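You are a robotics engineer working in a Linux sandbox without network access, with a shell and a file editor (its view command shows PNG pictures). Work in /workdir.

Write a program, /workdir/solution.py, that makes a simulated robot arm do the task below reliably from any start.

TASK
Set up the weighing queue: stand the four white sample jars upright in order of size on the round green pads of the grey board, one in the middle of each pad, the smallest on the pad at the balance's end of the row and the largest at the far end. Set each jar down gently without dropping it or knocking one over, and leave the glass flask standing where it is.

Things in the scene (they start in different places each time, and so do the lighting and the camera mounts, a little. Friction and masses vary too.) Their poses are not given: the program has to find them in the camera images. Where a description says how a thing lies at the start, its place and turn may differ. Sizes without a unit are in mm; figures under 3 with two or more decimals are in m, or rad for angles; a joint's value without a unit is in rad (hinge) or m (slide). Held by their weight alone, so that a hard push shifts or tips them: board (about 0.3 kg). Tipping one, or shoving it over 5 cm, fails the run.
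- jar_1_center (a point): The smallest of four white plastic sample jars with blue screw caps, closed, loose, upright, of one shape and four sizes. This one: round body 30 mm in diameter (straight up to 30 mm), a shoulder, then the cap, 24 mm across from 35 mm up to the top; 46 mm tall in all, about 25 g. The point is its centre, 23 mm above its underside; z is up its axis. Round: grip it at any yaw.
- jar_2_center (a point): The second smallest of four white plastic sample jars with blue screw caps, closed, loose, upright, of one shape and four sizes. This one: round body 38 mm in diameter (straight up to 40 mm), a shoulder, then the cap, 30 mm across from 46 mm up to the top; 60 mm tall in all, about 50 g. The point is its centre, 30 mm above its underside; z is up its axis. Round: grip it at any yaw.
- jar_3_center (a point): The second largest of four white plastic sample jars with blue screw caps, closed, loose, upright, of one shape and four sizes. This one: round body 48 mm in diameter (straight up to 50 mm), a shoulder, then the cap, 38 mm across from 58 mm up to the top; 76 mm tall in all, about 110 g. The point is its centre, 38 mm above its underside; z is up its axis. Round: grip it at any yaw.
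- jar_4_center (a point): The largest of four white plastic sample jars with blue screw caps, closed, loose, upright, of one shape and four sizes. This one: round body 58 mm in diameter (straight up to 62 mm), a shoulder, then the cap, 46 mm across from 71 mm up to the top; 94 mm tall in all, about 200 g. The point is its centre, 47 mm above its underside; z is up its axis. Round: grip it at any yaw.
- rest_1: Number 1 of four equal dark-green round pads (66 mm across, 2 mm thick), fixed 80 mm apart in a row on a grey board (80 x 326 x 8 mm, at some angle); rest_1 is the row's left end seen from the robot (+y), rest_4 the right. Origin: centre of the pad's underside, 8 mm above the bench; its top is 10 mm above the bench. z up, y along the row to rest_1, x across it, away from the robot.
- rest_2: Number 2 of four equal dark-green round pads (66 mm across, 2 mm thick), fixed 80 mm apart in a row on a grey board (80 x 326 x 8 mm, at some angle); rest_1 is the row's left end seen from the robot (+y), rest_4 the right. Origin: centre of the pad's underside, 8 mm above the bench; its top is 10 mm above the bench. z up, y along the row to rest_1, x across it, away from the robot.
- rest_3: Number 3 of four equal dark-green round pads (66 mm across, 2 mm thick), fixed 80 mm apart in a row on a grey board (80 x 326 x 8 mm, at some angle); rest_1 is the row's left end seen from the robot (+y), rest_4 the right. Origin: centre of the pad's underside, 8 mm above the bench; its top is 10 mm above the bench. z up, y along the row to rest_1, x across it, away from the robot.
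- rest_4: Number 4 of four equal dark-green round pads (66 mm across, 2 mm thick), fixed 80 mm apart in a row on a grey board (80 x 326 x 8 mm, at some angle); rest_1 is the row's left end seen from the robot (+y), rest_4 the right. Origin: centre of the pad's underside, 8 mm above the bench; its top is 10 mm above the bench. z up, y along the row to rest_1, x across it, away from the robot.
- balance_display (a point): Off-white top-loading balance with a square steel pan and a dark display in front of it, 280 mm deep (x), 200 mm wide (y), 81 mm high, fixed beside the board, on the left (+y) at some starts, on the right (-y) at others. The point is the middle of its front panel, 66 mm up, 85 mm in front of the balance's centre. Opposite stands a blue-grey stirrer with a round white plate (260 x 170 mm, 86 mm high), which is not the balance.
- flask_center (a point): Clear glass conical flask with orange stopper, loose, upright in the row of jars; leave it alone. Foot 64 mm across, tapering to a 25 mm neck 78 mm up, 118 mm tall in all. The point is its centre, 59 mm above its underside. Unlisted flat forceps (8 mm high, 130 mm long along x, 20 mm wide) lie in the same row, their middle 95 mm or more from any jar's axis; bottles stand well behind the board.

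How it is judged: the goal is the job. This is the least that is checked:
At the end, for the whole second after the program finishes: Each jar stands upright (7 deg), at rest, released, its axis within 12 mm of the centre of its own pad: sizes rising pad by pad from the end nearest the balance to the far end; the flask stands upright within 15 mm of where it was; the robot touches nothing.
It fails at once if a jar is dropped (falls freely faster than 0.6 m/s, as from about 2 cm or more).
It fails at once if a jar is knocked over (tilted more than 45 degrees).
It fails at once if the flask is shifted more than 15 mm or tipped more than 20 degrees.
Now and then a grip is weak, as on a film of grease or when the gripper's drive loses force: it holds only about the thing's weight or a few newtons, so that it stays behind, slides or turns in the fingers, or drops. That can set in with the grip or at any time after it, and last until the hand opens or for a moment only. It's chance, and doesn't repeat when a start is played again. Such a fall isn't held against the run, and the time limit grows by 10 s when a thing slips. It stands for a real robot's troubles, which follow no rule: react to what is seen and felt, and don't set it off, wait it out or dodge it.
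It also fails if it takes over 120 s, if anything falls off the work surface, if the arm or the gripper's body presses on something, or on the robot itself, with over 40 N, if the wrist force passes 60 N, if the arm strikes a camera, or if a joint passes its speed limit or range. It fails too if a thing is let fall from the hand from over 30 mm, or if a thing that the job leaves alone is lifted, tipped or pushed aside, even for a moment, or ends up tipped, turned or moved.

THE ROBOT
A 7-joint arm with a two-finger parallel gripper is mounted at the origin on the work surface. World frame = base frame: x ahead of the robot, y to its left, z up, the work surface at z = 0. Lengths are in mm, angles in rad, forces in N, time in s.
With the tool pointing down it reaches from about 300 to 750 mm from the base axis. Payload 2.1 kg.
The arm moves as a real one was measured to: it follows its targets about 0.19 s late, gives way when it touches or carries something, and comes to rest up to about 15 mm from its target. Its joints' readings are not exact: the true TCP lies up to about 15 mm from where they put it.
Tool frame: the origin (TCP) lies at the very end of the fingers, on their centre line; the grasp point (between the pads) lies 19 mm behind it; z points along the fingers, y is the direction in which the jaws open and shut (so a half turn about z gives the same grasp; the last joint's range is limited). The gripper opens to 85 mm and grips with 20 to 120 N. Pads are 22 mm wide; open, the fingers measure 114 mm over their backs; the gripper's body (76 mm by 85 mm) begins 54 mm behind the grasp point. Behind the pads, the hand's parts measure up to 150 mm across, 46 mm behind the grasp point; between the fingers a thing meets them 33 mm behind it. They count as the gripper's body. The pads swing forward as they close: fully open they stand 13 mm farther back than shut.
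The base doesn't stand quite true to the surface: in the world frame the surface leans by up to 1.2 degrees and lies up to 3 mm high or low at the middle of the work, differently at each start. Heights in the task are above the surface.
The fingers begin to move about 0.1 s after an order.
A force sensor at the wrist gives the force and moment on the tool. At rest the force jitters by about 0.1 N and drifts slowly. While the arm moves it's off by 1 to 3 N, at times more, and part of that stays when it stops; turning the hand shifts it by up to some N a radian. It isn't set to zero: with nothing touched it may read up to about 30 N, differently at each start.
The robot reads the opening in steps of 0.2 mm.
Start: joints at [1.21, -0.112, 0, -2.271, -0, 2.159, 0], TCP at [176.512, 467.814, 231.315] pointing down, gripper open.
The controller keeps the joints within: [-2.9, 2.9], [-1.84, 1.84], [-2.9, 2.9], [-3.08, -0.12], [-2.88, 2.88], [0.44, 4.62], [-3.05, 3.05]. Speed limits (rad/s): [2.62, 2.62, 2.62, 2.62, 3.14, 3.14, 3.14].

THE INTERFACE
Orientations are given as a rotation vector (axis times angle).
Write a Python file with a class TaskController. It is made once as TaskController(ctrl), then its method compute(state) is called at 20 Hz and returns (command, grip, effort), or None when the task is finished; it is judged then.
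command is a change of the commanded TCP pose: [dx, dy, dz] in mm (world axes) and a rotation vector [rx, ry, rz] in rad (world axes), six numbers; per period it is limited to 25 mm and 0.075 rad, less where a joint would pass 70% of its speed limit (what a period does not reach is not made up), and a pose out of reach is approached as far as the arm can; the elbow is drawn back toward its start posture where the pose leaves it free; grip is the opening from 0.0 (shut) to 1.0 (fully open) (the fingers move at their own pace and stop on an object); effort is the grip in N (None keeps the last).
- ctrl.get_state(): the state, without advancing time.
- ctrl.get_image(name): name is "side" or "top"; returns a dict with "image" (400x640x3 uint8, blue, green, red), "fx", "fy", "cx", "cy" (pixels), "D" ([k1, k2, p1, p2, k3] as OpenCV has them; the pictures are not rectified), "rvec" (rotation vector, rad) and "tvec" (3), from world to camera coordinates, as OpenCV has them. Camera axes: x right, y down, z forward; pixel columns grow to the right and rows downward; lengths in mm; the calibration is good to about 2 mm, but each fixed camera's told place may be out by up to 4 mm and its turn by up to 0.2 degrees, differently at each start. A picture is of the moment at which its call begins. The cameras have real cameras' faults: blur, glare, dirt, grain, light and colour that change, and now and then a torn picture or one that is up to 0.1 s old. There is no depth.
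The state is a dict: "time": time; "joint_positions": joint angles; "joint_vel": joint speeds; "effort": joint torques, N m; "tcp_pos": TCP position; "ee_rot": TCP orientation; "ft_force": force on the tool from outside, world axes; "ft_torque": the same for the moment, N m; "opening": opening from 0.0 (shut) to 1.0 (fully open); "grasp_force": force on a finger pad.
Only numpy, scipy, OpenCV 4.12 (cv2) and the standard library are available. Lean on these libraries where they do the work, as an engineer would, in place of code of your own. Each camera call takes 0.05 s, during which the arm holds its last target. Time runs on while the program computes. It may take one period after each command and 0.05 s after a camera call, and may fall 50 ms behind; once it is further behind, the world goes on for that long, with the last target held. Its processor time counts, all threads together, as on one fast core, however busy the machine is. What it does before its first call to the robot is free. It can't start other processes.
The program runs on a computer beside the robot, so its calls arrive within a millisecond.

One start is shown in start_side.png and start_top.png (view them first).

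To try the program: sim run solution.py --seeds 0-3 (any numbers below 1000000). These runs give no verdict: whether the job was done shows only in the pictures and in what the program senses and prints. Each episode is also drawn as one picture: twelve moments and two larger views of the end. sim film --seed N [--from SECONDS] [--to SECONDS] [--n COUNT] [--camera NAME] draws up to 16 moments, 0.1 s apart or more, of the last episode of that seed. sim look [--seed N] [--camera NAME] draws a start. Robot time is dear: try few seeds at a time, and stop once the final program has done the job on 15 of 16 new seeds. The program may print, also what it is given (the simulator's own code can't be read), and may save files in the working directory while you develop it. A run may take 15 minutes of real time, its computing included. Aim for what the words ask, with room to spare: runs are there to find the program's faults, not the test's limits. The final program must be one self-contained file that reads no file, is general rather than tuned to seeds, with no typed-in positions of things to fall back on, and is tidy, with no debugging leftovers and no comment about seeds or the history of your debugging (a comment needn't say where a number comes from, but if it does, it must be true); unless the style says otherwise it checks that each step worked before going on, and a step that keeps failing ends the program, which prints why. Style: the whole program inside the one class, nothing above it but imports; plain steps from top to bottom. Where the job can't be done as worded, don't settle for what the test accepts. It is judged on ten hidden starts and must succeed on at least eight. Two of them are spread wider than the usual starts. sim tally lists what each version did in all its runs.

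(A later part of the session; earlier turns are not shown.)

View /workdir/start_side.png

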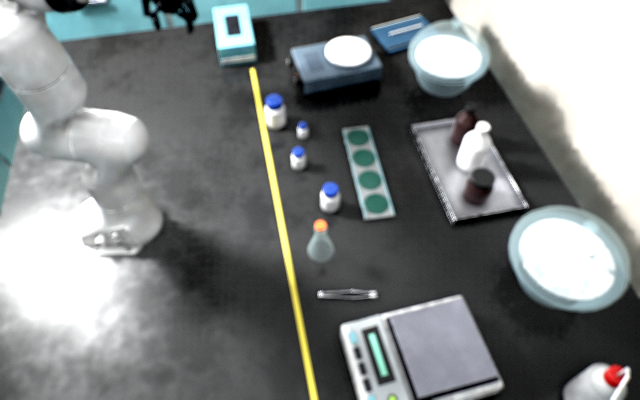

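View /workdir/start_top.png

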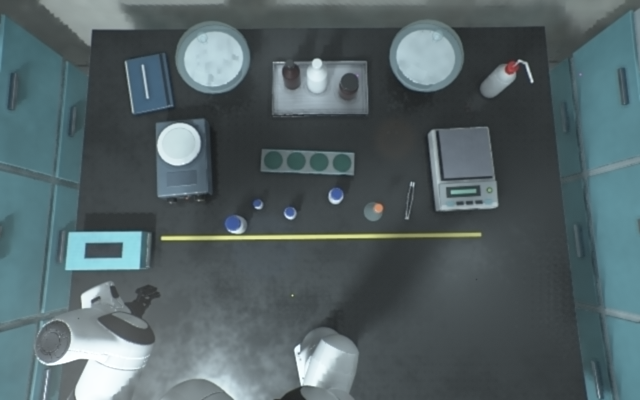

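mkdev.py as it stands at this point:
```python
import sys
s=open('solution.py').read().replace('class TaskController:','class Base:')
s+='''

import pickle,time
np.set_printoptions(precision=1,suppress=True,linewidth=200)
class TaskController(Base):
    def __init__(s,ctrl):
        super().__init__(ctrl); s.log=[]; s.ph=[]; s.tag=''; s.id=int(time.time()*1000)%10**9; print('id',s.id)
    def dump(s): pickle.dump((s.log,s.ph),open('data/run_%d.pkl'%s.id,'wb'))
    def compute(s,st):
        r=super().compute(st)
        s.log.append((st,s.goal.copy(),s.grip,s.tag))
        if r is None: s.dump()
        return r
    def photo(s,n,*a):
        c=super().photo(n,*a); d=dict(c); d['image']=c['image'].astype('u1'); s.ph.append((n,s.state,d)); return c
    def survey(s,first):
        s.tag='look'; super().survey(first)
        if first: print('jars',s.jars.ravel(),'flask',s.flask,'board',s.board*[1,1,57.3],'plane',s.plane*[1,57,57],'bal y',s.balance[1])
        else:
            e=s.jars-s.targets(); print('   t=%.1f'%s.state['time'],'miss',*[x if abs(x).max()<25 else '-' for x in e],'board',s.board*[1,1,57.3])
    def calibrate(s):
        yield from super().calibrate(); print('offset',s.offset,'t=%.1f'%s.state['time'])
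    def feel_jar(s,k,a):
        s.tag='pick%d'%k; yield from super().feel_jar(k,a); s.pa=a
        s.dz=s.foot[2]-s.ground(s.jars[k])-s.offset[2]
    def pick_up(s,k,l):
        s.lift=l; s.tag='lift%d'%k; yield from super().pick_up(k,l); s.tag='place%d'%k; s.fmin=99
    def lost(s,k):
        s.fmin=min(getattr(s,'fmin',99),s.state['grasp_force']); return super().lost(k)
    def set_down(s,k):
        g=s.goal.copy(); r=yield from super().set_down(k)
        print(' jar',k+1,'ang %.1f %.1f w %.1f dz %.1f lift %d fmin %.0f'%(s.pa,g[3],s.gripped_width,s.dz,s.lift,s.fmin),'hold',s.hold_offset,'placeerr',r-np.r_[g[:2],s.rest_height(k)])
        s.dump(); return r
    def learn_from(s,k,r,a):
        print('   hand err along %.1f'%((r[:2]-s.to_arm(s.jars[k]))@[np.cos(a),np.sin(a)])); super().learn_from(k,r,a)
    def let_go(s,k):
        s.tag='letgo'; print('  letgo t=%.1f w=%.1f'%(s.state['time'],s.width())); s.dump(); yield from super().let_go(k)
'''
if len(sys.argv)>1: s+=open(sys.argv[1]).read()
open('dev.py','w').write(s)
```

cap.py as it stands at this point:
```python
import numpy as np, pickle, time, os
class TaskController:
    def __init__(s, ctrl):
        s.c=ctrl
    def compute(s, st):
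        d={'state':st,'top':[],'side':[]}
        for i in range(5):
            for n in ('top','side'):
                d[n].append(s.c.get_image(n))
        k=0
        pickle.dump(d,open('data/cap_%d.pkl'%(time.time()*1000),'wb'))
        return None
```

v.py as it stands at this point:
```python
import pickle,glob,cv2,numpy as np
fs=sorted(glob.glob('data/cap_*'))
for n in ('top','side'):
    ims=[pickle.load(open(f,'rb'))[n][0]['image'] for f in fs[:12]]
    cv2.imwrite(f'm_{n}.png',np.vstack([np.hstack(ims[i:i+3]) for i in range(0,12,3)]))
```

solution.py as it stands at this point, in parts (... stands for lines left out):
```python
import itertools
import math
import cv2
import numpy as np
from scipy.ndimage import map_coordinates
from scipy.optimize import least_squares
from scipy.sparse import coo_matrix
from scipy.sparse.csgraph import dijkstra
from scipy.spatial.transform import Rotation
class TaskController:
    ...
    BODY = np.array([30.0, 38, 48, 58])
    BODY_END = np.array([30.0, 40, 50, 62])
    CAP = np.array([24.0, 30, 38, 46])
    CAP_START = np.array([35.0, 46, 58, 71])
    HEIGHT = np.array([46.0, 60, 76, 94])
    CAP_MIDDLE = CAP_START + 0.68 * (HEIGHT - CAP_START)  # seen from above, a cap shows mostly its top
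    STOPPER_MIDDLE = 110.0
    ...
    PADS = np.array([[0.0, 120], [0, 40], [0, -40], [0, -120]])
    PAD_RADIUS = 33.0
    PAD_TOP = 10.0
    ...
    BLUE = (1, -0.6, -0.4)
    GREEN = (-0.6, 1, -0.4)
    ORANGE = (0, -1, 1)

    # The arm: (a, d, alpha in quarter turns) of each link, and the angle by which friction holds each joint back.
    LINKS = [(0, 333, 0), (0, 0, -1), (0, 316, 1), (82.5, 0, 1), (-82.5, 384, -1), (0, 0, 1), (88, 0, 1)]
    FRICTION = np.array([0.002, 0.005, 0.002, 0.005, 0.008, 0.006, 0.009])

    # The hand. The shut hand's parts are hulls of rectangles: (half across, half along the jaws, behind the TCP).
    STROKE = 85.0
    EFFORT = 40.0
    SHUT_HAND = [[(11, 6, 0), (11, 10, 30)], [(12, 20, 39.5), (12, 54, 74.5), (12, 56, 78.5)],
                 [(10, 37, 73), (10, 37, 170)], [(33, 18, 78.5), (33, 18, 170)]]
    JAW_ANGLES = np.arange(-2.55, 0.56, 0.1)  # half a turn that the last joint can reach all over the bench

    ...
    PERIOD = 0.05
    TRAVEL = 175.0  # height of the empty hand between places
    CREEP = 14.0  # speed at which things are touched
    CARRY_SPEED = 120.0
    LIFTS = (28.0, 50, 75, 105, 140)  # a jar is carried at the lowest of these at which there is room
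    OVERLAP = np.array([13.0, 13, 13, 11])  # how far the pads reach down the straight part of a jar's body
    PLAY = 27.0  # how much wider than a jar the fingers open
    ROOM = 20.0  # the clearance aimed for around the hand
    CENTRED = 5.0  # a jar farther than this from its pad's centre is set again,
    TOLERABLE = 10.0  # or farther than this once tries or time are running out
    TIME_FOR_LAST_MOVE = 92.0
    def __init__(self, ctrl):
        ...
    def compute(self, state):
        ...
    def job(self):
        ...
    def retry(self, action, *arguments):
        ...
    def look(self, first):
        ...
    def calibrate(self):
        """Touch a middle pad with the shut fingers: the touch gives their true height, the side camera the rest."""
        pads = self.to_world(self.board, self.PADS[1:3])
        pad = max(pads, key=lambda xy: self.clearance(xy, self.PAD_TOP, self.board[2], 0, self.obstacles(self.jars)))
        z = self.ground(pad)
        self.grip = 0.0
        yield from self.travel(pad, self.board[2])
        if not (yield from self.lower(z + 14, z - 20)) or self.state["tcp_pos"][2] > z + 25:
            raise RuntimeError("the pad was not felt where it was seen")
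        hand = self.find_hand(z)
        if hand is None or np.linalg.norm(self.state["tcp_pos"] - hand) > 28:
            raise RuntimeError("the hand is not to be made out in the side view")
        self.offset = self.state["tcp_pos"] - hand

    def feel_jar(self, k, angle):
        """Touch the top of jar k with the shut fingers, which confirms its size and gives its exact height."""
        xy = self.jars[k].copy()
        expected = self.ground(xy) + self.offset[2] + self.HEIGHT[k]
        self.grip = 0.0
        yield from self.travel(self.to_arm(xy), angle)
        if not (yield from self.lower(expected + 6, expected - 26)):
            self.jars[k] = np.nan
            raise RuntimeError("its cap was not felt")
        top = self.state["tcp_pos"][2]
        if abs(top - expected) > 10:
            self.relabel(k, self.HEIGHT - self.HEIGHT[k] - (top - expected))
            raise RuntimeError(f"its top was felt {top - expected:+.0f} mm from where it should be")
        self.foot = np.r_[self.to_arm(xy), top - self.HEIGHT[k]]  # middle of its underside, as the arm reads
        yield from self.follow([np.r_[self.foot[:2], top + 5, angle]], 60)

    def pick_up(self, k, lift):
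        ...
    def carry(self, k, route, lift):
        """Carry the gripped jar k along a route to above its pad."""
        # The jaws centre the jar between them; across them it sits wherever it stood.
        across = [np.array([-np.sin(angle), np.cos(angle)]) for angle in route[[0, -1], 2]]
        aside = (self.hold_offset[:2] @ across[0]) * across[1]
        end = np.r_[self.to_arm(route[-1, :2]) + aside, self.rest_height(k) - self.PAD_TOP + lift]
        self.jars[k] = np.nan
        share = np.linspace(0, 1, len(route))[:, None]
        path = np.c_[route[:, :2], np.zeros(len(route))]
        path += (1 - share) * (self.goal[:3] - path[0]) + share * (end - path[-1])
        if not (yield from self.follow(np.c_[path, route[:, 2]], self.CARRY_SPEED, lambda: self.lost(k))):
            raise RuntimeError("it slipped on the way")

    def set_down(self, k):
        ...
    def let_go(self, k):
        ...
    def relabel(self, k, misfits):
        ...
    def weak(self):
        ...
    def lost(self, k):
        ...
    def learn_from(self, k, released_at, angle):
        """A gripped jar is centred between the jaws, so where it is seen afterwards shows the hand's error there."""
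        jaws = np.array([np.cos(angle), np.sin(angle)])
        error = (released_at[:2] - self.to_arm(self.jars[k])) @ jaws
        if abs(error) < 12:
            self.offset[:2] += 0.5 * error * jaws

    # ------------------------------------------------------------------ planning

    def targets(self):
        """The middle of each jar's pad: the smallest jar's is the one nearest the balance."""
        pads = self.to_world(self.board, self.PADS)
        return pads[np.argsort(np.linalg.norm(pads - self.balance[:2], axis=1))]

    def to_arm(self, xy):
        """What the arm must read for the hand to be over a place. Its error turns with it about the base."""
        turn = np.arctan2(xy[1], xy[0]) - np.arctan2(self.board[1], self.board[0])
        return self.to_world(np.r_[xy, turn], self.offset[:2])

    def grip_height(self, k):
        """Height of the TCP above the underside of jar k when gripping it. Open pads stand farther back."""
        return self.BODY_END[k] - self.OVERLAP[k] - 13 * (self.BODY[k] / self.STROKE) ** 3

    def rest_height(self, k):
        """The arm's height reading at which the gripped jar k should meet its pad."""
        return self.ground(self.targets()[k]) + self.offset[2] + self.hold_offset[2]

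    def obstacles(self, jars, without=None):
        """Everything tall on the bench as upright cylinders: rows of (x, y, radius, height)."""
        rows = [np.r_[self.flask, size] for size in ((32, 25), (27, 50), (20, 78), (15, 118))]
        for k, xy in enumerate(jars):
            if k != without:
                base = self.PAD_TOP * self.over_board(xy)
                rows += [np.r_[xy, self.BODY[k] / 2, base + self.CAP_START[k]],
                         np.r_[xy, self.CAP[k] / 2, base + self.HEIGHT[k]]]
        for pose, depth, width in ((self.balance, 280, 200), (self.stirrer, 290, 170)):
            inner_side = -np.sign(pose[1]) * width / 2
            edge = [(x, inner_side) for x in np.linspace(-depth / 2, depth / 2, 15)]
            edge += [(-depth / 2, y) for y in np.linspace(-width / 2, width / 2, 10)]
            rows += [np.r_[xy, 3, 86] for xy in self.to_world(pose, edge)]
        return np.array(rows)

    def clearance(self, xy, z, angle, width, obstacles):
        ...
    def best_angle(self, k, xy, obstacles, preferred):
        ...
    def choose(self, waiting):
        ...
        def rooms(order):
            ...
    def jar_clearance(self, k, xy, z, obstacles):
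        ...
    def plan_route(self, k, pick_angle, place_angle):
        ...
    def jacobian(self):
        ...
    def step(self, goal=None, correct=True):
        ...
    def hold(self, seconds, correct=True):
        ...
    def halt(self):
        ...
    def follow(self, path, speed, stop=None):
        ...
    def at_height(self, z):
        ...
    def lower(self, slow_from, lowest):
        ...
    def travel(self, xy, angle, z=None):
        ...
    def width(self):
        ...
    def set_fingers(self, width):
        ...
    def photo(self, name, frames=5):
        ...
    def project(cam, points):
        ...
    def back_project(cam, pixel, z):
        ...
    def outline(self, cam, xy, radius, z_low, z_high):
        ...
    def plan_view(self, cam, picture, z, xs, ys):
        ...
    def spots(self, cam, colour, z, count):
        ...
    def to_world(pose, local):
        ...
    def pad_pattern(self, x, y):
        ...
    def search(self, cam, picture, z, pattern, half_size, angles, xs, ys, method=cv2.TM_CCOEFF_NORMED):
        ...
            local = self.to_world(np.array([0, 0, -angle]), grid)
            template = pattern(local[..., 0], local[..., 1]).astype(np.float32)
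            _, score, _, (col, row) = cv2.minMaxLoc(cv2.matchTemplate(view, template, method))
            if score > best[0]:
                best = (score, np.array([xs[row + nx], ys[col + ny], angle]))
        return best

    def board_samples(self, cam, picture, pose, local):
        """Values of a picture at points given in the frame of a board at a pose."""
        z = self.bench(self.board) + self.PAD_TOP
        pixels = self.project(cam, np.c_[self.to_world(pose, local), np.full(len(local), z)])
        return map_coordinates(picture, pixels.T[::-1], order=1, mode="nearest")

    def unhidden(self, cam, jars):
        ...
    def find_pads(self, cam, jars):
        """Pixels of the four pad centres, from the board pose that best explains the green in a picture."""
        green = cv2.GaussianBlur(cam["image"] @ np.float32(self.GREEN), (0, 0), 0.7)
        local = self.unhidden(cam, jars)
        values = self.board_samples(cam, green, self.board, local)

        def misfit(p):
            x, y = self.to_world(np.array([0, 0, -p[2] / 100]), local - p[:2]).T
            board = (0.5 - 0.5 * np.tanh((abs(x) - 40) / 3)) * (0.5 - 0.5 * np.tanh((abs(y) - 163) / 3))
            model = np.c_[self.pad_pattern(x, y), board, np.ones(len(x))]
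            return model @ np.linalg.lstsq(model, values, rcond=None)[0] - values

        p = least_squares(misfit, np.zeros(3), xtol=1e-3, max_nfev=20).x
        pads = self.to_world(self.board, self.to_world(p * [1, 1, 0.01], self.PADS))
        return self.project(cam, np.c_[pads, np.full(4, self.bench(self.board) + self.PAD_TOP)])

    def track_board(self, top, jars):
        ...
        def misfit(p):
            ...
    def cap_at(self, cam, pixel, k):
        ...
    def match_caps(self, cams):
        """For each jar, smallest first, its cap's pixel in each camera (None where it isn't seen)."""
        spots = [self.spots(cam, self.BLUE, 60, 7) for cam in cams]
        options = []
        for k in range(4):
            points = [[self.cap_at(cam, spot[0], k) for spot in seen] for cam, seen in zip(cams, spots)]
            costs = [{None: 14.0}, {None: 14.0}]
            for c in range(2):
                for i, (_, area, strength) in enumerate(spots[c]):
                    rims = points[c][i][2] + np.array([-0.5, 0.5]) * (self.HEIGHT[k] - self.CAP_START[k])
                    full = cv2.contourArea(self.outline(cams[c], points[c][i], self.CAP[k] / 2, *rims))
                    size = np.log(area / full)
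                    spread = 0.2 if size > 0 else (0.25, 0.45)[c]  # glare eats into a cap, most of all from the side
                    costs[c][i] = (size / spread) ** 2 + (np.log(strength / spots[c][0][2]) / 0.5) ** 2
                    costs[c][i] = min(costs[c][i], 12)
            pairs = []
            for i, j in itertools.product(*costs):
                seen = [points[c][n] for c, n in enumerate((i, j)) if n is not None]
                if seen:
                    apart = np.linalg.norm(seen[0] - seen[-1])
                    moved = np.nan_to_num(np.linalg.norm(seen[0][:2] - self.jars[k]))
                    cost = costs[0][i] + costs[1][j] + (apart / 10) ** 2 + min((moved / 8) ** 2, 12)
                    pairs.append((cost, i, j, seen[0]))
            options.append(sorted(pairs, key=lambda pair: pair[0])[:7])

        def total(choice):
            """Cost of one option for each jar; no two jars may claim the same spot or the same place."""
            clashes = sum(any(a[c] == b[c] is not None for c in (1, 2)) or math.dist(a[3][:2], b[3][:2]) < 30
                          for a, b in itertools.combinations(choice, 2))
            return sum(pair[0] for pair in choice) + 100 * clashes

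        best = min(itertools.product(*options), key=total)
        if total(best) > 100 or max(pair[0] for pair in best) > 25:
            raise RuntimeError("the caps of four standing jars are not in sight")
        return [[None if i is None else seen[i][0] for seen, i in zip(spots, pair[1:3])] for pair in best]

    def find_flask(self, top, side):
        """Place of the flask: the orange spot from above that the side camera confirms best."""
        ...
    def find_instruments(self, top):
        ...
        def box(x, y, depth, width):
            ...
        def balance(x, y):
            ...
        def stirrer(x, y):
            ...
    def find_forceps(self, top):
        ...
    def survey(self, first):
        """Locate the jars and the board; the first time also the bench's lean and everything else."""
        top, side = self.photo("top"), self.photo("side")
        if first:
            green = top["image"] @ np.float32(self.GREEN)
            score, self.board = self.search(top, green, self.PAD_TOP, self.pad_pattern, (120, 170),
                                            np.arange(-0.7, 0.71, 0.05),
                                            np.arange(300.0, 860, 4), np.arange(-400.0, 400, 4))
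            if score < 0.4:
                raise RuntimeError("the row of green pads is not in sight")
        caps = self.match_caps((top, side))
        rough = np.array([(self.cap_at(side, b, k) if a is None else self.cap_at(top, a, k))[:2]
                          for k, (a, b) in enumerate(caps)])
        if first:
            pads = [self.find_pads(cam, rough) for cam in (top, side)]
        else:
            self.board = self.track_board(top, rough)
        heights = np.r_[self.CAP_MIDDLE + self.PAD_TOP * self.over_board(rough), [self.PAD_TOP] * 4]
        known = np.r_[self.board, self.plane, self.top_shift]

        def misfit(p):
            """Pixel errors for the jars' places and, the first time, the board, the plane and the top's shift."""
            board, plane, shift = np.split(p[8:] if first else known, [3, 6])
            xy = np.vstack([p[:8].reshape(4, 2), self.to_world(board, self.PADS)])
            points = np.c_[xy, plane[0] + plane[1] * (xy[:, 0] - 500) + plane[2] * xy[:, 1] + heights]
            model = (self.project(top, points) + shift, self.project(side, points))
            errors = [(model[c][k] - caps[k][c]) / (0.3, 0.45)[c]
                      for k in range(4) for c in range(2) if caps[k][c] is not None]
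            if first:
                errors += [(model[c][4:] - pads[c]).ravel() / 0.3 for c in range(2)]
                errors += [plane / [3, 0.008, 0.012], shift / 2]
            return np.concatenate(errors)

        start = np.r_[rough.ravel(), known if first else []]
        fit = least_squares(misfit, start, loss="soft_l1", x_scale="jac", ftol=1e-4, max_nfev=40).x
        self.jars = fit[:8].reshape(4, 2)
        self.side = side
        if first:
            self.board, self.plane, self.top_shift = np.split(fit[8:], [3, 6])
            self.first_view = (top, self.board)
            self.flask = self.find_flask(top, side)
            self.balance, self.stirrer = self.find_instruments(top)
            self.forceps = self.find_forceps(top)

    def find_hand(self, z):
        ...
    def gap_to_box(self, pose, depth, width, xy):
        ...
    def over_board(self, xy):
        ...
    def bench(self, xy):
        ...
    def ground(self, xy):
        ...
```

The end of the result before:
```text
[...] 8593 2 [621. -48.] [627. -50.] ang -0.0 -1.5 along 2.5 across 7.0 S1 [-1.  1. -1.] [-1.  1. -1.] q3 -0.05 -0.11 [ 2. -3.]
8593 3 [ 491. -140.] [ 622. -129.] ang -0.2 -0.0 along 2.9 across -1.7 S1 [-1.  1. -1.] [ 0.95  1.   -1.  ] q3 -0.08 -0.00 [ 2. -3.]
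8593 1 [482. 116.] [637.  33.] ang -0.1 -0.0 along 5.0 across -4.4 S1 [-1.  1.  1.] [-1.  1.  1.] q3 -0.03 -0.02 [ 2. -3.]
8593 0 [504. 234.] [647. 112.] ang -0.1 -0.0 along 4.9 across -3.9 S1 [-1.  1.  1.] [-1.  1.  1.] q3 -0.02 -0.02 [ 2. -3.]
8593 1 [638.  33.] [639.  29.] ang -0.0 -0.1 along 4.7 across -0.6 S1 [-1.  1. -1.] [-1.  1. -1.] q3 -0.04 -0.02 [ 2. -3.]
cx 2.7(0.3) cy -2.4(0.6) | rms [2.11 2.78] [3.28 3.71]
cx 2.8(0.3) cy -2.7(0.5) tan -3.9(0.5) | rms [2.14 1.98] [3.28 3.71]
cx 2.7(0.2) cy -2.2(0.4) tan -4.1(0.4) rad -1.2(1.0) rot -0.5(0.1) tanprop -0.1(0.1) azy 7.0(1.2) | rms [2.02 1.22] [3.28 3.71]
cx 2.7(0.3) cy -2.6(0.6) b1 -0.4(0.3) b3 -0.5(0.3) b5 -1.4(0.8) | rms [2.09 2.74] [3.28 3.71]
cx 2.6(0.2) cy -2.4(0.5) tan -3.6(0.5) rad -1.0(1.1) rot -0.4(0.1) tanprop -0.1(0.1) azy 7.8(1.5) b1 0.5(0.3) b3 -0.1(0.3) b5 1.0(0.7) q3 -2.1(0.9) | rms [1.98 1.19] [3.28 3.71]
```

```bash
cd /workdir; cat > rg3.py <<'E'
import pickle,numpy as np
from scipy.spatial.transform import Rotation
np.set_printoptions(precision=4,suppress=True,linewidth=200)
D=pickle.load(open('data/D.pkl','rb'))
def ax(s): R=Rotation.from_rotvec(s['ee_rot']).as_matrix();j=R[:2,1];return j,np.array([-j[1],j[0]])
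A=[];b=[];g=[]
for d in D:
    o=(d['cal'][0]['tcp_pos']-d['cal'][1])[:2];pc=d['cal'][1][:2]
    (j0,a0),(j1,a1)=ax(d['s0']),ax(d['s1'])
    e0=d['s0']['tcp_pos'][:2]-d['j0']-o;e1=d['s1']['tcp_pos'][:2]-d['j1']-o
    def f(p): x,y=p-pc;return np.array([[1,0,x,y,0,0],[0,1,0,0,x,y]])
    A+=[j1@f(d['j1']),a1@f(d['j1'])-a0@f(d['j0'])];b+=[e1@j1,e1@a1-e0@a0];g+=[d['f']]*2
A=np.array(A);b=np.array(b);g=np.array(g);x=np.linalg.lstsq(A,b,rcond=None)[0];print(x,np.sqrt(np.diag(np.linalg.inv(A.T@A)))*(b-A@x).std())
r=b*0
for u in set(g): r[g==u]=b[g==u]-A[g==u]@np.linalg.lstsq(A[g!=u],b[g!=u],rcond=None)[0]
r=r.reshape(-1,2);print('held-out rms',np.sqrt((r**2).mean(0)),'max',abs(r).max(0),len(r))
E
python3 rg3.py
```

```text
[ 2.8353 -1.7233 -0.0141  0.0125 -0.0159  0.0175] [0.1954 0.3944 0.0045 0.0017 0.0015 0.0012]
held-out rms [2.0093 1.4557] max [5.8153 3.6501] 69
```

```bash
cd /workdir; python3 - <<'E'
exec(open('ed.py').read())
rep('''    # The hand. The shut''','''    # Measured on this arm: how the error of its readings (x, y, z) changes per mm across the bench (x, y),
    # and what the side view of the hand misses of that error.
    DRIFT = np.array([[-0.014, 0.0125], [-0.016, 0.0175], [0.012, 0.0]])
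    HAND_BIAS = np.array([2.8, -1.7, 0.0])

    # The hand. The shut''')
between('    def to_arm','    def grip_height','''    def to_arm(self, xy):
        """What the arm reads when the TCP is on the bench or the board at a place."""
        return np.r_[xy, self.ground(xy)] + self.offset + self.DRIFT @ (xy - self.calibrated_at)

''')
rep('''        self.offset = self.state["tcp_pos"] - hand
''','''        self.offset = self.state["tcp_pos"] - hand + self.HAND_BIAS
        self.calibrated_at = hand[:2]
''')
rep('''        xy = self.jars[k].copy()
        expected = self.ground(xy) + self.offset[2] + self.HEIGHT[k]
        self.grip = 0.0
        yield from self.travel(self.to_arm(xy), angle)
''','''        self.foot = self.to_arm(self.jars[k])  # the middle of the jar's underside, as the arm reads it
        expected = self.foot[2] + self.HEIGHT[k]
        self.grip = 0.0
        yield from self.travel(self.foot[:2], angle)
''')
between('        self.foot = np.r_[self.to_arm(xy), top','        yield from self.follow([np.r_[self.foot','        self.foot[2] = top - self.HEIGHT[k]\n')
rep('self.lower(expected + 6, expected - 26)','self.lower(expected + 7, expected - 24)')
rep('self.to_arm(route[-1, :2]) + aside','self.to_arm(route[-1, :2])[:2] + aside')
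rep('(released_at[:2] - self.to_arm(self.jars[k])) @ jaws','(released_at - self.to_arm(self.jars[k]))[:2] @ jaws')
rep('self.ground(self.targets()[k]) + self.offset[2] + self.hold_offset[2]','self.to_arm(self.targets()[k])[2] + self.hold_offset[2]')
rep('np.r_[xy, 3, 86]','np.r_[xy, 3, 80]')
rep('''        best = min(itertools.product(*options), key=total)
        if total(best) > 100''','''        best = min(itertools.product(*options), key=total, default=None)
        if best is None or total(best) > 100''')
save()
s=open('mkdev.py').read()
rep("s.foot[2]-s.ground(s.jars[k])-s.offset[2]","s.foot[2]-s.to_arm(s.jars[k])[2]")
rep("(r[:2]-s.to_arm(s.jars[k]))@","(r-s.to_arm(s.jars[k]))[:2]@")
open('mkdev.py','w').write(s)
E
sed -i "s#data/cap_#data/capB_#; s#time.time()\*1000#time.time()*1e6#" cap.py; sim run cap.py --seeds 100-123 | tail -1
cat > tv3.py <<'E'
exec(open('tv.py').read().split('T=[]')[0])
T=[]
for n,f in enumerate(sorted(glob.glob('data/capB_*'))):
    d=pickle.load(open(f,'rb'));t=TaskController(C(d));c=t.photo('top');I=cv2.resize(c['image'].astype('u1'),None,fx=1.3,fy=1.3)
    P=lambda xy,z=0:(t.project(c,np.c_[xy,np.full(len(xy),z)])*1.3).astype('i4')
    try:
        t.survey(True)
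        cv2.polylines(I,[P(t.to_world(t.forceps,[[-65,0],[65,0]]))],False,(255,0,255),1)
        for k in range(4): cv2.putText(I,str(k+1),tuple(map(int,P(t.jars[k:k+1])[0]+[-4,26])),0,.5,(0,0,255),2)
        cv2.putText(I,'F',tuple(map(int,P(t.flask[None])[0]+[-4,28])),0,.5,(0,0,255),2);cv2.putText(I,'B',tuple(map(int,P(t.balance[None,:2])[0])),0,.7,(0,0,255),2)
        for p in P(t.targets(),10): cv2.circle(I,tuple(map(int,p)),1,(0,0,255),-1)
        sd=t.side;caps=t.match_caps((c,sd));ar=[]
        for k in range(4):
            s=min(t.spots(c,t.BLUE,60,7),key=lambda s:np.linalg.norm(s[0]-(caps[k][0] if caps[k][0] is not None else 0)));ar.append((round(s[1]),round(s[2]),sum(x is None for x in caps[k])))
        w=[0,1,2,3];m=99;L=[]
        while w:
            k,a,b=t.choose(w);ob=t.obstacles(t.jars,k);m=min(m,t.best_angle(k,t.jars[k],ob,b)[1],t.best_angle(k,t.targets()[k],ob,b)[1]);L.append(t.plan_route(k,a,b)[1]);t.jars[k]=t.targets()[k];w.remove(k)
        print(n,ar,t.plane*[1,57,57],t.board*[1,1,57],'room %d'%m,max(L),'flask',[round(t.spots(x,t.ORANGE,110,1)[0][2]) for x in (c,sd)])
    except RuntimeError as e: print(n,e)
    T.append(I[150:340,180:660])
cv2.imwrite('m2.png',np.vstack([np.hstack(T[i:i+4]) for i in range(0,24,4)]))
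E
python3 tv3.py
```

View /workdir/m2.png

```text
24 run
0 [(49, 61, 0), (76, 63, 0), (114, 70, 0), (174, 82, 0)] [-1.  -0.4  0.3] [620.8   5.3  -6.8] room 22 28.0 flask [55, 62]
1 [(48, 57, 0), (70, 74, 0), (100, 80, 0), (179, 77, 0)] [ 2.2 -0.3 -0.6] [639.3   7.4 -15.9] room 18 28.0 flask [64, 74]
2 [(55, 57, 0), (79, 70, 0), (113, 80, 0), (181, 76, 0)] [-0.2  0.3 -0.3] [648.3 -22.4   3.2] room 17 28.0 flask [62, 92]
3 [(49, 63, 0), (67, 77, 0), (91, 84, 0), (158, 85, 0)] [ 0.2 -0.2  0.3] [619.8 -31.   12.5] room 20 28.0 flask [35, 91]
4 [(53, 52, 0), (63, 76, 0), (110, 77, 0), (181, 87, 1)] [ 0.7 -1.3  0.5] [638.1  27.  -12.7] room 22 28.0 flask [63, 23]
5 [(52, 52, 0), (71, 55, 0), (108, 49, 0), (165, 63, 0)] [-0.   0.1 -0.1] [650.6 -67.8  -1.4] room 22 28.0 flask [53, 126]
6 [(54, 60, 0), (68, 65, 0), (108, 77, 0), (165, 85, 0)] [ 0.8 -0.4 -0.3] [636.1  67.6   0.2] room 22 28.0 flask [43, 67]
7 [(51, 65, 0), (68, 79, 0), (110, 92, 0), (159, 94, 0)] [ 2.3 -0.4 -0.5] [633.7  -5.4   8.1] room 22 28.0 flask [59, 104]
8 [(56, 53, 0), (68, 74, 0), (111, 82, 0), (194, 68, 0)] [-0.5  0.2  0.6] [649.3  27.9  -5. ] room 22 28.0 flask [50, 114]
9 [(47, 67, 0), (74, 60, 0), (110, 84, 0), (176, 76, 0)] [0.1 0.2 0.1] [652.3   1.3   0.2] room 22 28.0 flask [67, 94]
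10 [(36, 52, 0), (68, 80, 0), (96, 69, 0), (136, 85, 0)] [ 2.8 -0.2 -0.3] [632.   52.4  -5.7] room 22 28.0 flask [25, 89]
11 [(52, 45, 0), (71, 49, 0), (112, 55, 0), (159, 59, 0)] [ 2.  -0.4 -0.3] [625.2 -43.9   5.4] room 22 28.0 flask [47, 88]
12 [(52, 43, 0), (74, 48, 0), (105, 57, 0), (174, 56, 0)] [-0.7  0.1 -0.1] [619.6  43.3 -16.7] room 22 28.0 flask [57, 98]
13 [(50, 61, 0), (68, 66, 0), (100, 90, 0), (155, 93, 0)] [ 0.2 -0.3  0.2] [615.8 -47.8   3.7] room 22 28.0 flask [64, 110]
14 [(51, 54, 0), (80, 49, 0), (128, 70, 0), (173, 86, 0)] [ 2.3 -0.3 -0.5] [642.4 -48.2   7.2] room 22 28.0 flask [72, 79]
15 [(58, 48, 0), (79, 54, 0), (115, 58, 0), (170, 47, 0)] [ 1.  -0.4 -0.2] [640.    9.5  11.6] room 9 28.0 flask [59, 85]
16 [(53, 47, 0), (81, 40, 0), (105, 46, 0), (198, 49, 0)] [-0.1  0.4  0.1] [624.1  55.7  15.3] room 22 28.0 flask [43, 118]
17 [(52, 58, 0), (66, 87, 0), (105, 72, 0), (181, 84, 0)] [-0.5 -0.4  0.6] [647.2 -47.4  -5. ] room 22 28.0 flask [47, 79]
18 [(47, 66, 0), (62, 82, 0), (105, 78, 0), (162, 79, 0)] [-0.2 -0.   0.1] [649.6  37.7 -12.2] room 22 28.0 flask [32, 99]
19 [(45, 54, 0), (74, 66, 0), (95, 72, 0), (138, 74, 0)] [-0.4 -0.   0.2] [652.9  61.2 -10. ] room 22 28.0 flask [22, 78]
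20 [(48, 67, 0), (69, 80, 0), (114, 80, 0), (172, 83, 0)] [ 1.4 -0.1 -0.6] [629.9   8.7   5.6] room 22 28.0 flask [62, 89]
21 [(53, 42, 0), (72, 45, 0), (115, 57, 0), (181, 56, 0)] [ 1.2 -0.2  0.2] [636.5 -26.1   2.6] room 22 28.0 flask [58, 94]
22 [(53, 51, 0), (74, 63, 0), (114, 57, 0), (183, 75, 0)] [ 0.7 -0.1 -0.3] [645.1 -49.5 -10. ] room 22 28.0 flask [60, 114]
23 [(49, 26, 0), (75, 33, 0), (111, 66, 0), (170, 60, 0)] [ 1.1 -1.4  0.6] [642.1 -61.4 -11. ] room 21 28.0 flask [39, 102]
```

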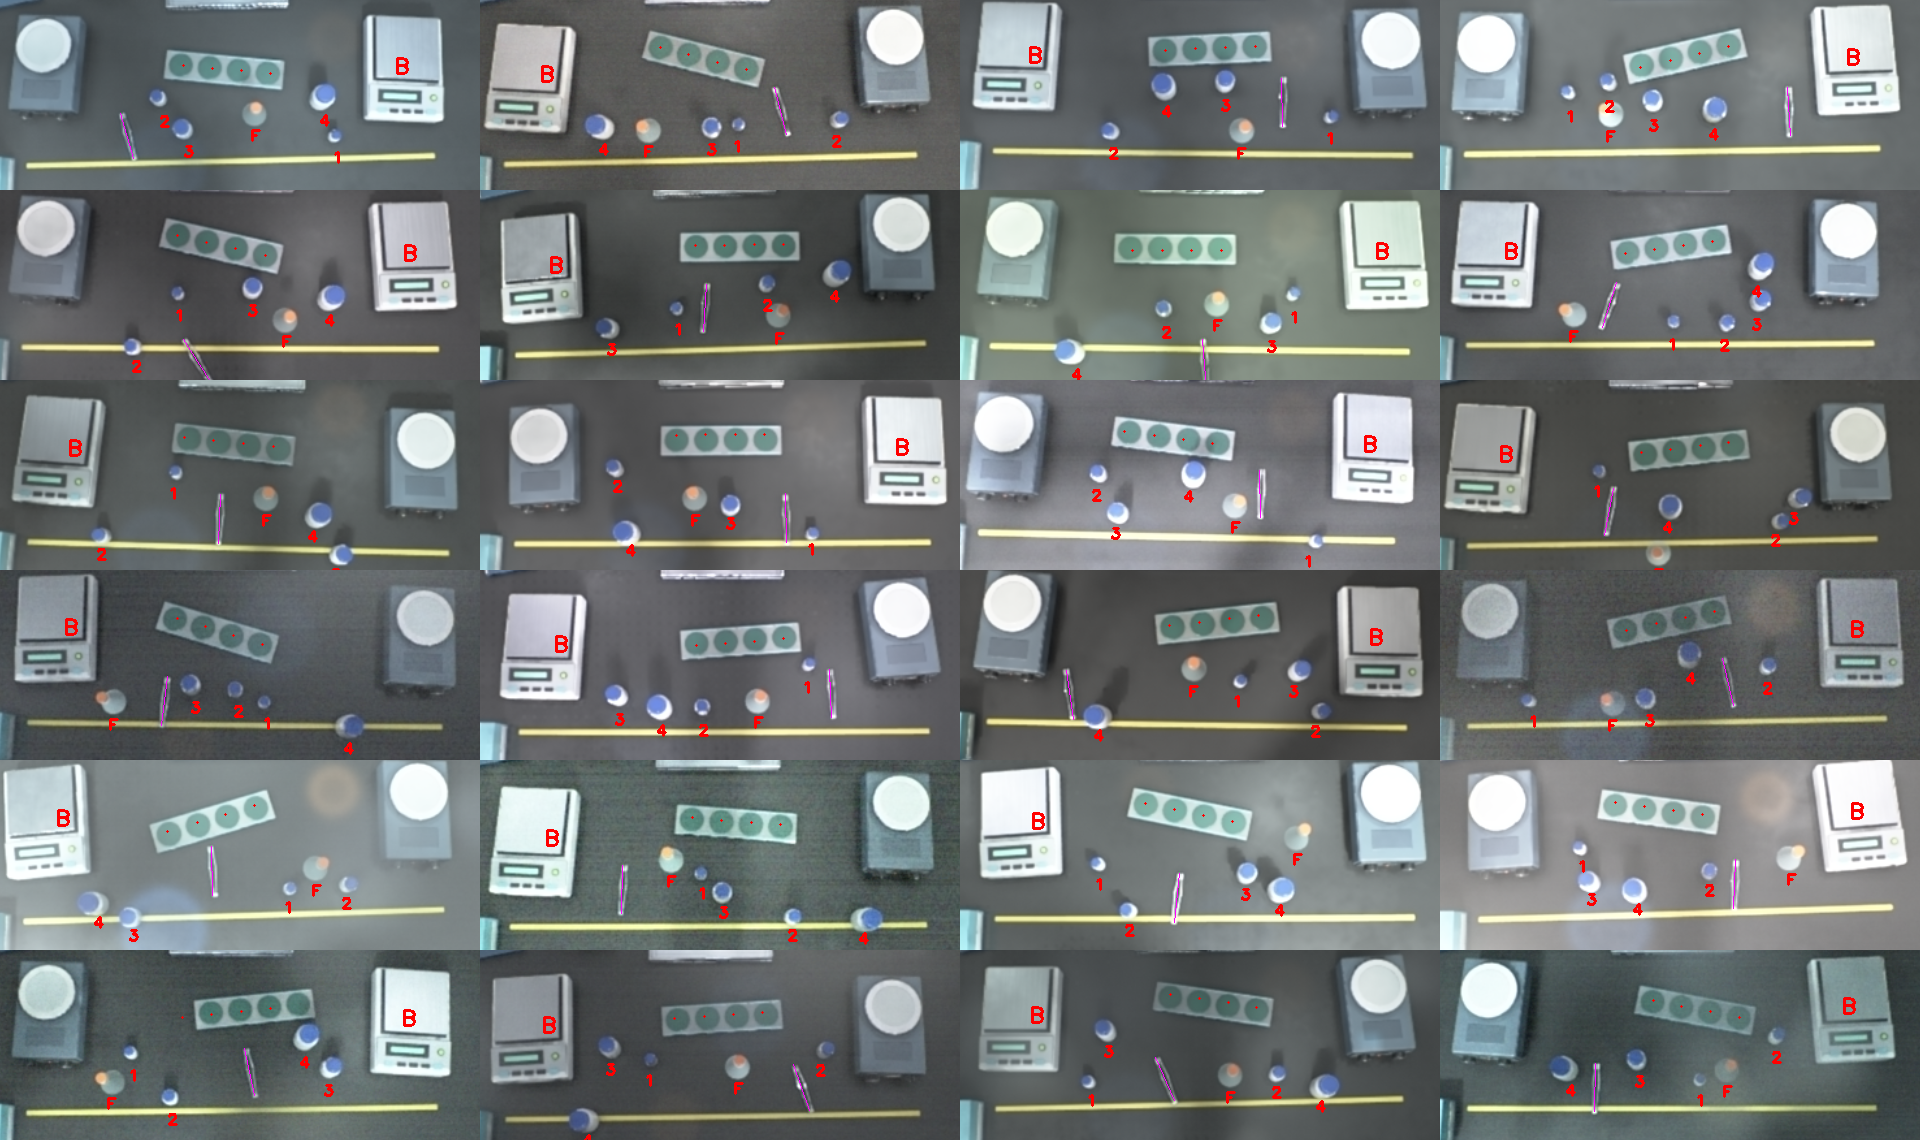

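```bash
cd /workdir; python3 - <<'E'
exec(open('ed.py').read())
between('''            green = top["image"] @ np.float32(self.GREEN)
''','''        caps = self.match_caps''','''            self.board = self.find_board(top)
''')
rep('''    def board_samples(''','''    def find_board(self, top):
        """Rough pose of the board: a light strip with four pads that are darker and greener than it."""
        def pattern(x, y):
            pads = self.pad_pattern(x, y)
            return np.dstack([pads, ((abs(x) < 40) & (abs(y) < 163)) - 0.65 * pads])

        green, grey = top["image"] @ np.float32(self.GREEN), top["image"].mean(axis=2)
        picture = np.dstack([np.maximum(green, np.median(green[100:300, 200:440]) - 3), 0.35 * grey])
        score, pose = self.search(top, picture, self.PAD_TOP, pattern, (120, 190), np.arange(-0.7, 0.71, 0.05),
                                  np.arange(300.0, 860, 4), np.arange(-420.0, 420, 4))
        if score < 0.4:
            raise RuntimeError("the board is not in sight")
        return pose

    def board_samples(''')
rep('''        pads = self.to_world(self.board, self.to_world(p * [1, 1, 0.01], self.PADS))
''','''        pads = self.to_world(self.board, self.to_world(p * [1, 1, 0.01], self.PADS))
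''')
save()
E
cat > tb.py <<'E'
exec(open('tv.py').read().split('T=[]')[0])
T=[]
for n,f in enumerate(sorted(glob.glob('data/capB_*'))+sorted(glob.glob('data/cap_*'))):
    d=pickle.load(open(f,'rb'));t=TaskController(C(d));S=[];o=t.search
    def sp(*a): r=o(*a);S.append((r,a));return r
    t.search=sp;t.survey(True);top=t.first_view[0];(sc,pose),a=S[0];alt=[]
    for sh in (80,-80):
        p=t.to_world(pose,[0,sh]);alt.append(o(*a[:5],[pose[2]],p[0]+np.arange(-128.,129,4),p[1]+np.arange(-200.,201,4))[0])
    pts=np.array([[x,y+dy] for _,y in t.PADS for x in(-15,0,15) for dy in(-15,0,15)],float);gaps=np.array([[x,y] for y in(-80,0,80) for x in(-25,25)],float);g=[]
    for c in (top,t.side):
        G=c['image']@np.float32(t.GREEN);g.append(np.median(t.board_samples(c,G,t.board,pts).reshape(4,9),1)-np.median(t.board_samples(c,G,t.board,gaps)))
    print(n,'%.2f alt %.2f %.2f'%(sc,*alt),t.board*[1,1,57],*g)
    if n in(4,20): T.append(np.hstack([top['image'],t.side['image']]))
cv2.imwrite('m.png',np.vstack(T))
E
python3 tb.py
```

View /workdir/m.png

```text
0 0.80 alt 0.60 0.61 [620.8   5.3  -6.8] [ 9.6 11.4 11.8 11.6] [25.5 29.9 31.6 33.2]
1 0.89 alt 0.67 0.69 [639.3   7.4 -15.9] [17.4 16.1 17.3 17.8] [34.  36.  39.8 41. ]
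2 0.79 alt 0.57 0.67 [648.3 -22.4   3.2] [14.2 15.5 16.  15.1] [26.3 27.4 29.3 30.8]
3 0.88 alt 0.65 0.70 [619.8 -31.   12.5] [23.  21.1 20.3 17.6] [42.1 38.6 36.6 31.2]
4 0.80 alt 0.62 0.63 [638.1  27.  -12.7] [16.8 17.6 20.1 17.7] [41.4 45.  23.6 22.1]
5 0.85 alt 0.70 0.61 [650.6 -67.8  -1.4] [16.6 16.9 16.3 13.9] [35.1 35.2 33.3 29.5]
6 0.84 alt 0.63 0.73 [636.1  67.6   0.2] [ 7.6 11.  12.8 14.1] [25.6 29.5 33.  36.2]
7 0.88 alt 0.66 0.60 [633.7  -5.4   8.1] [18.3 18.4 18.3 20.2] [34.6 36.3 36.  36.5]
8 0.83 alt 0.68 0.68 [649.3  27.9  -5. ] [8.1 8.1 7.1 7.4] [28.8 27.7 26.3 26.4]
9 0.84 alt 0.63 0.72 [652.3   1.3   0.2] [14.1 15.2 16.4 16.6] [33.3 35.4 36.8 37.5]
10 0.77 alt 0.61 0.56 [632.   52.4  -5.7] [16.1 16.8 17.  14.5] [30.9 30.7 29.9 29.2]
11 0.90 alt 0.68 0.73 [625.2 -43.9   5.4] [9.  9.  9.5 8. ] [25.5 26.9 27.3 25.7]
12 0.81 alt 0.62 0.64 [619.6  43.3 -16.7] [8.7 7.8 7.  5.4] [19.4 20.1 20.3 18.5]
13 0.83 alt 0.68 0.65 [615.8 -47.8   3.7] [16.  14.6 15.6 16.1] [22.8 19.  20.8 25.6]
14 0.84 alt 0.65 0.67 [642.4 -48.2   7.2] [11.8 12.  11.  10.7] [30.5 28.8 27.  23.2]
15 0.78 alt 0.61 0.60 [640.    9.5  11.6] [7.6 7.3 5.3 8.5] [31.9 26.7 17.1 16.1]
16 0.86 alt 0.63 0.70 [624.1  55.7  15.3] [ 7.6 11.5 11.9 11.3] [20.5 25.2 26.4 25.7]
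17 0.79 alt 0.57 0.70 [647.2 -47.4  -5. ] [11.7 13.5 12.8 14.2] [25.3 26.1 29.1 32. ]
18 0.89 alt 0.68 0.73 [649.6  37.7 -12.2] [18.4 19.8 18.  18.5] [22.9 21.9 14.1 20.5]
19 0.87 alt 0.69 0.68 [652.9  61.2  -9.9] [15.1 15.2 13.  12. ] [22.4 21.2 17.5 16.4]
20 0.75 alt 0.69 0.58 [637.9 -70.2   5.5] [12.8 12.6 11.5  9.5] [31.2 29.9 28.5 28.4]
21 0.81 alt 0.59 0.66 [636.5 -26.1   2.6] [9.6 8.5 7.  7. ] [33.2 32.2 32.7 28.4]
22 0.83 alt 0.67 0.71 [645.1 -49.5 -10. ] [ 8.2 11.3 11.2 11.8] [26.1 27.2 27.7 30.4]
23 0.82 alt 0.57 0.63 [642.1 -61.4 -11. ] [9.2 6.5 6.2 4.8] [20.8 22.1 20.9 20.7]
24 0.87 alt 0.66 0.70 [633.4  58.2  15. ] [15.2 15.6 14.4 13.4] [42.3 42.5 42.4 41.3]
25 0.80 alt 0.59 0.60 [635.7 -30.8 -16.8] [ 6.6  8.3 11.2 10.3] [23.7 22.5 25.6 25.2]
26 0.83 alt 0.63 0.68 [643.2  45.   -7.4] [14.7 15.2 16.8 18.8] [32.  35.7 37.  40.8]
27 0.84 alt 0.68 0.68 [618.1 -40.8   3. ] [18.1 15.1 15.5 15.9] [35.3 29.2 28.6 30.4]
28 0.88 alt 0.71 0.65 [644.5   2.8 -13.9] [15.2 13.5 12.3 12.6] [31.  23.6 28.4 24.3]
29 0.85 alt 0.68 0.61 [628.1 -24.5 -14. ] [14.9 12.9 12.6 12.8] [27.6 27.5 28.2 31.5]
30 0.85 alt 0.65 0.69 [636.  -20.1  -4.1] [16.  16.  15.7 15.7] [23.7 25.7 25.5 26.1]
31 0.82 alt 0.67 0.62 [634.6  59.8  -9.5] [17.5 15.4 15.8 16.7] [46.2 42.7 42.2 46.2]
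32 0.76 alt 0.62 0.62 [624.   60.6   9.8] [12.  12.4 12.1 11. ] [24.7 25.4 23.8 20.7]
33 0.88 alt 0.68 0.70 [641.1 -26.8   9.9] [24.7 26.6 26.7 21.8] [34.9 35.9 35.6 31.5]
34 0.80 alt 0.65 0.63 [646.8 -34.9 -12.1] [17.2 16.5 16.8 15.7] [21.1 19.1 20.5 22.3]
35 0.87 alt 0.69 0.63 [619.   -0.8 -15.9] [19.7 18.5 19.1 17.6] [26.7 17.6 33.8 38.7]
[ WARN:0@72.053] global loadsave.cpp:1063 imwrite_ Unsupported depth image for selected encoder is fallbacked to CV_8U.
```

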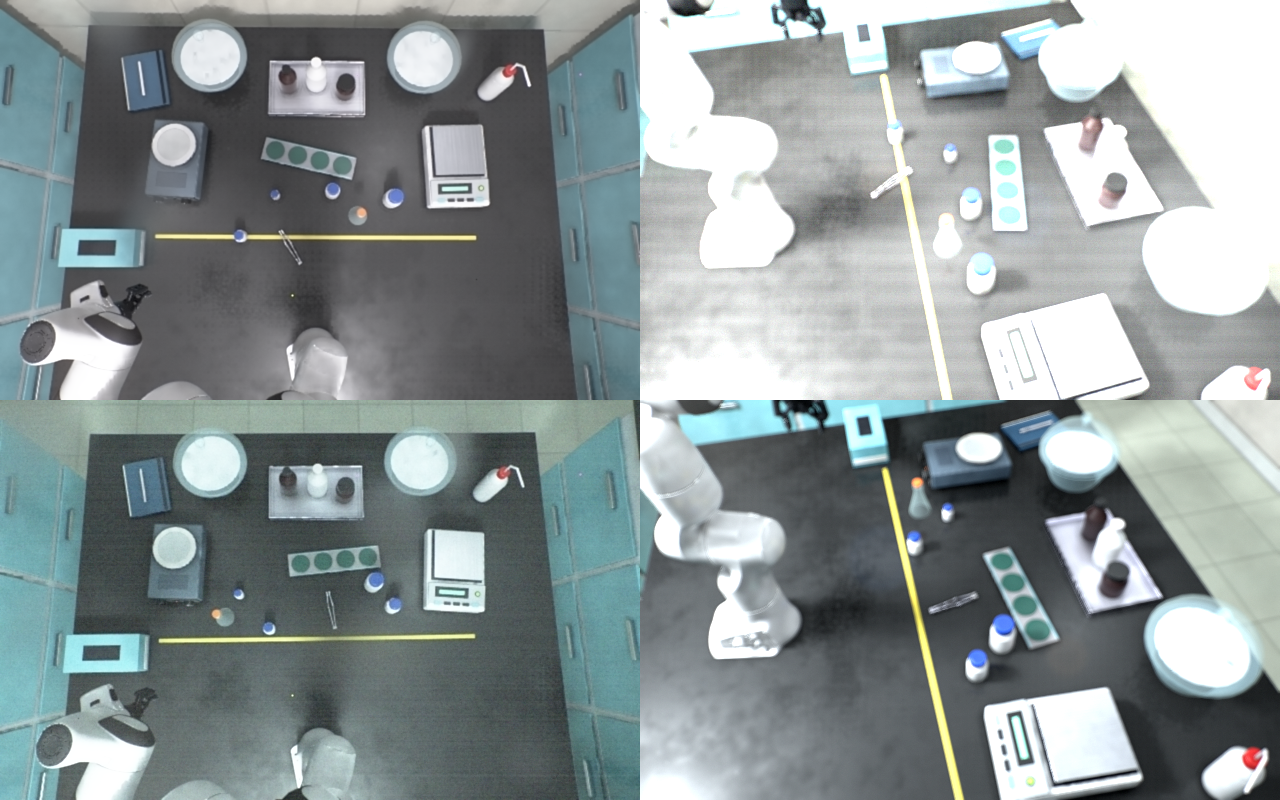

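```bash
cd /workdir; python3 - <<'E'
exec(open('ed.py').read())
rep('def find_board(self, top):','def find_board(self, top, side):')
rep('self.board = self.find_board(top)','self.board = self.find_board(top, side)')
rep('''            raise RuntimeError("the board is not in sight")
        return pose
''','''            raise RuntimeError("the board is not in sight")

        # The row also matches itself one pad along: take the four places in line that both cameras see greenest.
        patch = np.stack(np.mgrid[-16:17:8, -16:17:8], -1).reshape(-1, 2)
        greens = [(cam, cam["image"] @ np.float32(self.GREEN)) for cam in (top, side)]
        places = [sum(np.median(self.board_samples(cam, green, pose, patch + [0, y])) for cam, green in greens)
                  for y in range(-200, 201, 80)]
        shift = 80 * (np.convolve(places, np.ones(4), "valid").argmax() - 1)
        return np.r_[self.to_world(pose, [0, shift]), pose[2]]
''')
rep('''        z = self.bench(self.board) + self.PAD_TOP
        pixels = self.project(cam, np.c_[self.to_world(pose''','''        z = self.bench(pose) + self.PAD_TOP
        pixels = self.project(cam, np.c_[self.to_world(pose''')
save()
E
python3 tb.py 2>/dev/null | cut -c1-52 | paste - - -
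cat > xdrop.txt <<'E'
    LIFTS=(17.0,50,75,105,140)
    def carry(s,k,route,lift):
        s.n=getattr(s,'n',0)+1; g=super().carry(k,route,lift); i=0
        if s.n in (1,4) and len(route)>14: s.dropat=16
        else: s.dropat=-9
        try:
            for c in g:
                i+=1
                if i==s.dropat: s.grip=(s.BODY[k]+5)/85; print('  TEST DROP jar',k+1,'t=%.1f'%s.state['time'],s.state['tcp_pos'])
                if i==s.dropat+3: s.grip=0.
                yield c
        finally: s.grip=0.
E
python3 mkdev.py xdrop.txt; sim run dev.py --seeds 20-21
```

```text
0 0.80 alt 0.60 0.61 [620.8   5.3  -6.8] [ 9.6 11.4 	1 0.89 alt 0.67 0.69 [639.3   7.4 -15.9] [17.4 16.1 	2 0.79 alt 0.57 0.67 [648.3 -22.4   3.2] [14.2 15.5 
3 0.88 alt 0.65 0.70 [619.8 -31.   12.5] [23.  21.1 	4 0.80 alt 0.62 0.63 [638.1  27.  -12.7] [16.8 17.6 	5 0.85 alt 0.70 0.61 [650.6 -67.8  -1.4] [16.6 16.9 
6 0.84 alt 0.63 0.73 [636.1  67.6   0.2] [ 7.6 11.  	7 0.88 alt 0.66 0.60 [633.7  -5.4   8.1] [18.3 18.4 	8 0.83 alt 0.68 0.68 [649.3  27.9  -5. ] [8.1 8.1 7.
9 0.84 alt 0.63 0.72 [652.3   1.3   0.2] [14.1 15.2 	10 0.77 alt 0.61 0.56 [632.   52.4  -5.7] [16.1 16.8	11 0.90 alt 0.68 0.73 [625.2 -43.9   5.4] [9.  9.  9
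12 0.81 alt 0.62 0.64 [619.6  43.3 -16.7] [8.7 7.8 7	13 0.83 alt 0.68 0.65 [615.8 -47.8   3.7] [16.  14.6	14 0.84 alt 0.65 0.67 [642.4 -48.2   7.2] [11.8 12. 
15 0.78 alt 0.61 0.60 [640.    9.5  11.6] [7.6 7.3 5	16 0.86 alt 0.63 0.70 [624.1  55.7  15.3] [ 7.6 11.5	17 0.79 alt 0.57 0.70 [647.2 -47.4  -5. ] [11.7 13.5
18 0.89 alt 0.68 0.73 [649.6  37.7 -12.2] [18.4 19.8	19 0.87 alt 0.69 0.68 [652.9  61.2  -9.9] [15.1 15.2	20 0.75 alt 0.69 0.58 [637.9 -70.2   5.5] [12.8 12.6
21 0.81 alt 0.59 0.66 [636.5 -26.1   2.6] [9.6 8.5 7	22 0.83 alt 0.67 0.71 [645.1 -49.5 -10. ] [ 8.2 11.3	23 0.82 alt 0.57 0.63 [642.1 -61.4 -11. ] [9.2 6.5 6
24 0.87 alt 0.66 0.70 [633.4  58.2  15. ] [15.2 15.6	25 0.80 alt 0.59 0.60 [635.7 -30.8 -16.8] [ 6.6  8.3	26 0.83 alt 0.63 0.68 [643.2  45.   -7.4] [14.7 15.2
27 0.84 alt 0.68 0.68 [618.1 -40.8   3. ] [18.1 15.1	28 0.88 alt 0.71 0.65 [644.5   2.8 -13.9] [15.2 13.5	29 0.85 alt 0.68 0.61 [628.1 -24.5 -14. ] [14.9 12.9
30 0.85 alt 0.65 0.69 [636.  -20.1  -4.1] [16.  16. 	31 0.82 alt 0.67 0.62 [634.6  59.8  -9.5] [17.5 15.4	32 0.76 alt 0.62 0.62 [624.   60.6   9.8] [12.  12.4
33 0.88 alt 0.68 0.70 [641.1 -26.8   9.9] [24.7 26.6	34 0.80 alt 0.65 0.63 [646.8 -34.9 -12.1] [17.2 16.5	35 0.87 alt 0.69 0.63 [619.   -0.8 -15.9] [19.7 18.5
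seed 20: ran (86.91 s, 0.71 s of it while the program computed)
  peaks (forces smoothed over 0.04 s; joint_speed as a share of its limit): {'wrist_N': 9.48, 'joint_speed': 0.56}
  printed:
    id 221495843
    jars [ 505.3  135.9  421.5 -126.7  441.8  176.5  499.2  -91.8] flask [ 445.2 -284.4] board [624.9  -9.3   1.2] plane [ 1.4 -0.1 -0.6] bal y -470.0
    offset [ 8.4 -3.   6.6] t=5.5
      TEST DROP jar 3 t=14.4 [494.5 201.9  61.9]
    Jar 3: it slipped on the way.
      letgo t=14.8 w=35.8
       t=19.2 miss - - - - board [624.9  -9.3   1.2]
     jar 3 ang 0.1 0.1 w 45.9 dz -0.7 lift 17 fmin 8 hold [ 1.1  0.4 35. ] placeerr [0.4 1.6 5.4]
       t=33.4 miss - - [0.5 1.8] - board [624.9  -9.3   1.2]
       hand err along -0.1
     jar 4 ang -0.3 0.1 w 55.8 dz -0.9 lift 17 fmin 43 hold [ 0.2  0.4 47.1] placeerr [0.9 1.7 3.8]
       t=51.2 miss - - [1.1 1.4] [2.4 4.2] board [624.9  -9.3   1.2]
       hand err along -1.6
     jar 2 ang 0.1 0.1 w 35.8 dz -1.4 lift 17 fmin 40 hold [ 1.3 -0.1 26.1] placeerr [-0.4 -0.1  0.2]
       t=67.0 miss - [0.8 0.7] [1.1 1.6] [2.2 4.2] board [624.9  -9.3   1.2]
       hand err along -1.2
     jar 1 ang 0.4 0.1 w 27.9 dz -1.0 lift 17 fmin 39 hold [ 1.2  0.  16.5] placeerr [-0.8  0.3  0.3]
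       t=85.0 miss [-1.1 -0.7] [0.8 0.8] [0.9 1.5] [2.  4.1] board [624.9  -9.3   1.2]
       hand err along 0.3
    Done. Distances from the pads' centres, smallest jar first (mm): [1.3 1.1 1.8 4.6]
seed 21: ran (87.45 s, 0.65 s of it while the program computed)
  peaks (forces smoothed over 0.04 s; joint_speed as a share of its limit): {'wrist_N': 8.37, 'joint_speed': 0.44}
  printed:
    id 221495846
    jars [ 370.  -361.9  494.1  -58.8  544.2  167.1  501.6 -149.9] flask [432.4  90.5] board [639.1  11.2 -14.1] plane [ 1.5 -0.6 -0.5] bal y 470.0
    offset [11.3 -3.9  4.6] t=5.7
      TEST DROP jar 3 t=14.4 [574.9 114.1  58.9]
    Jar 3: it slipped on the way.
      letgo t=14.8 w=35.8
       t=19.2 miss - - - - board [639.1  11.2 -14.1]
     jar 3 ang -0.2 -0.2 w 45.9 dz 0.7 lift 17 fmin 41 hold [ 1.   0.1 35.1] placeerr [ 0.  1. -0.]
       t=33.8 miss - - [1.8 0.8] - board [639.1  11.2 -14.1]
       hand err along -1.8
     jar 4 ang -0.2 -0.2 w 55.8 dz 1.7 lift 17 fmin 43 hold [ 0.4  0.6 46.9] placeerr [-1.5  0.   0.6]
       t=48.2 miss - - [1.8 0.9] [ 0.1 -2.1] board [639.1  11.2 -14.1]
       hand err along -2.0
     jar 2 ang -0.3 -0.2 w 36.0 dz 1.7 lift 17 fmin 40 hold [ 1.1  0.4 26. ] placeerr [-1.  -0.3 -0. ]
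       t=64.0 miss - [-0.8 -0.1] [1.9 0.6] [ 0.  -2.1] board [639.1  11.2 -14.1]
       hand err along -0.2
     jar 1 ang -0.8 -0.2 w 27.9 dz 4.3 lift 17 fmin 39 hold [ 0.8 -0.8 16.6] placeerr [ 0.8  0.9 -0.1]
       t=85.6 miss [-0.7 -2.6] [-0.9 -0.4] [1.9 0.6] [ 0.1 -2.1] board [639.1  11.2 -14.1]
       hand err along 0.6
    Done. Distances from the pads' centres, smallest jar first (mm): [2.7 1.  1.9 2.1]
seed 20 drawn, picture: /workdir/pics/film_63_20.png
seed 21 drawn, picture: /workdir/pics/film_63_21.png
2 run
```

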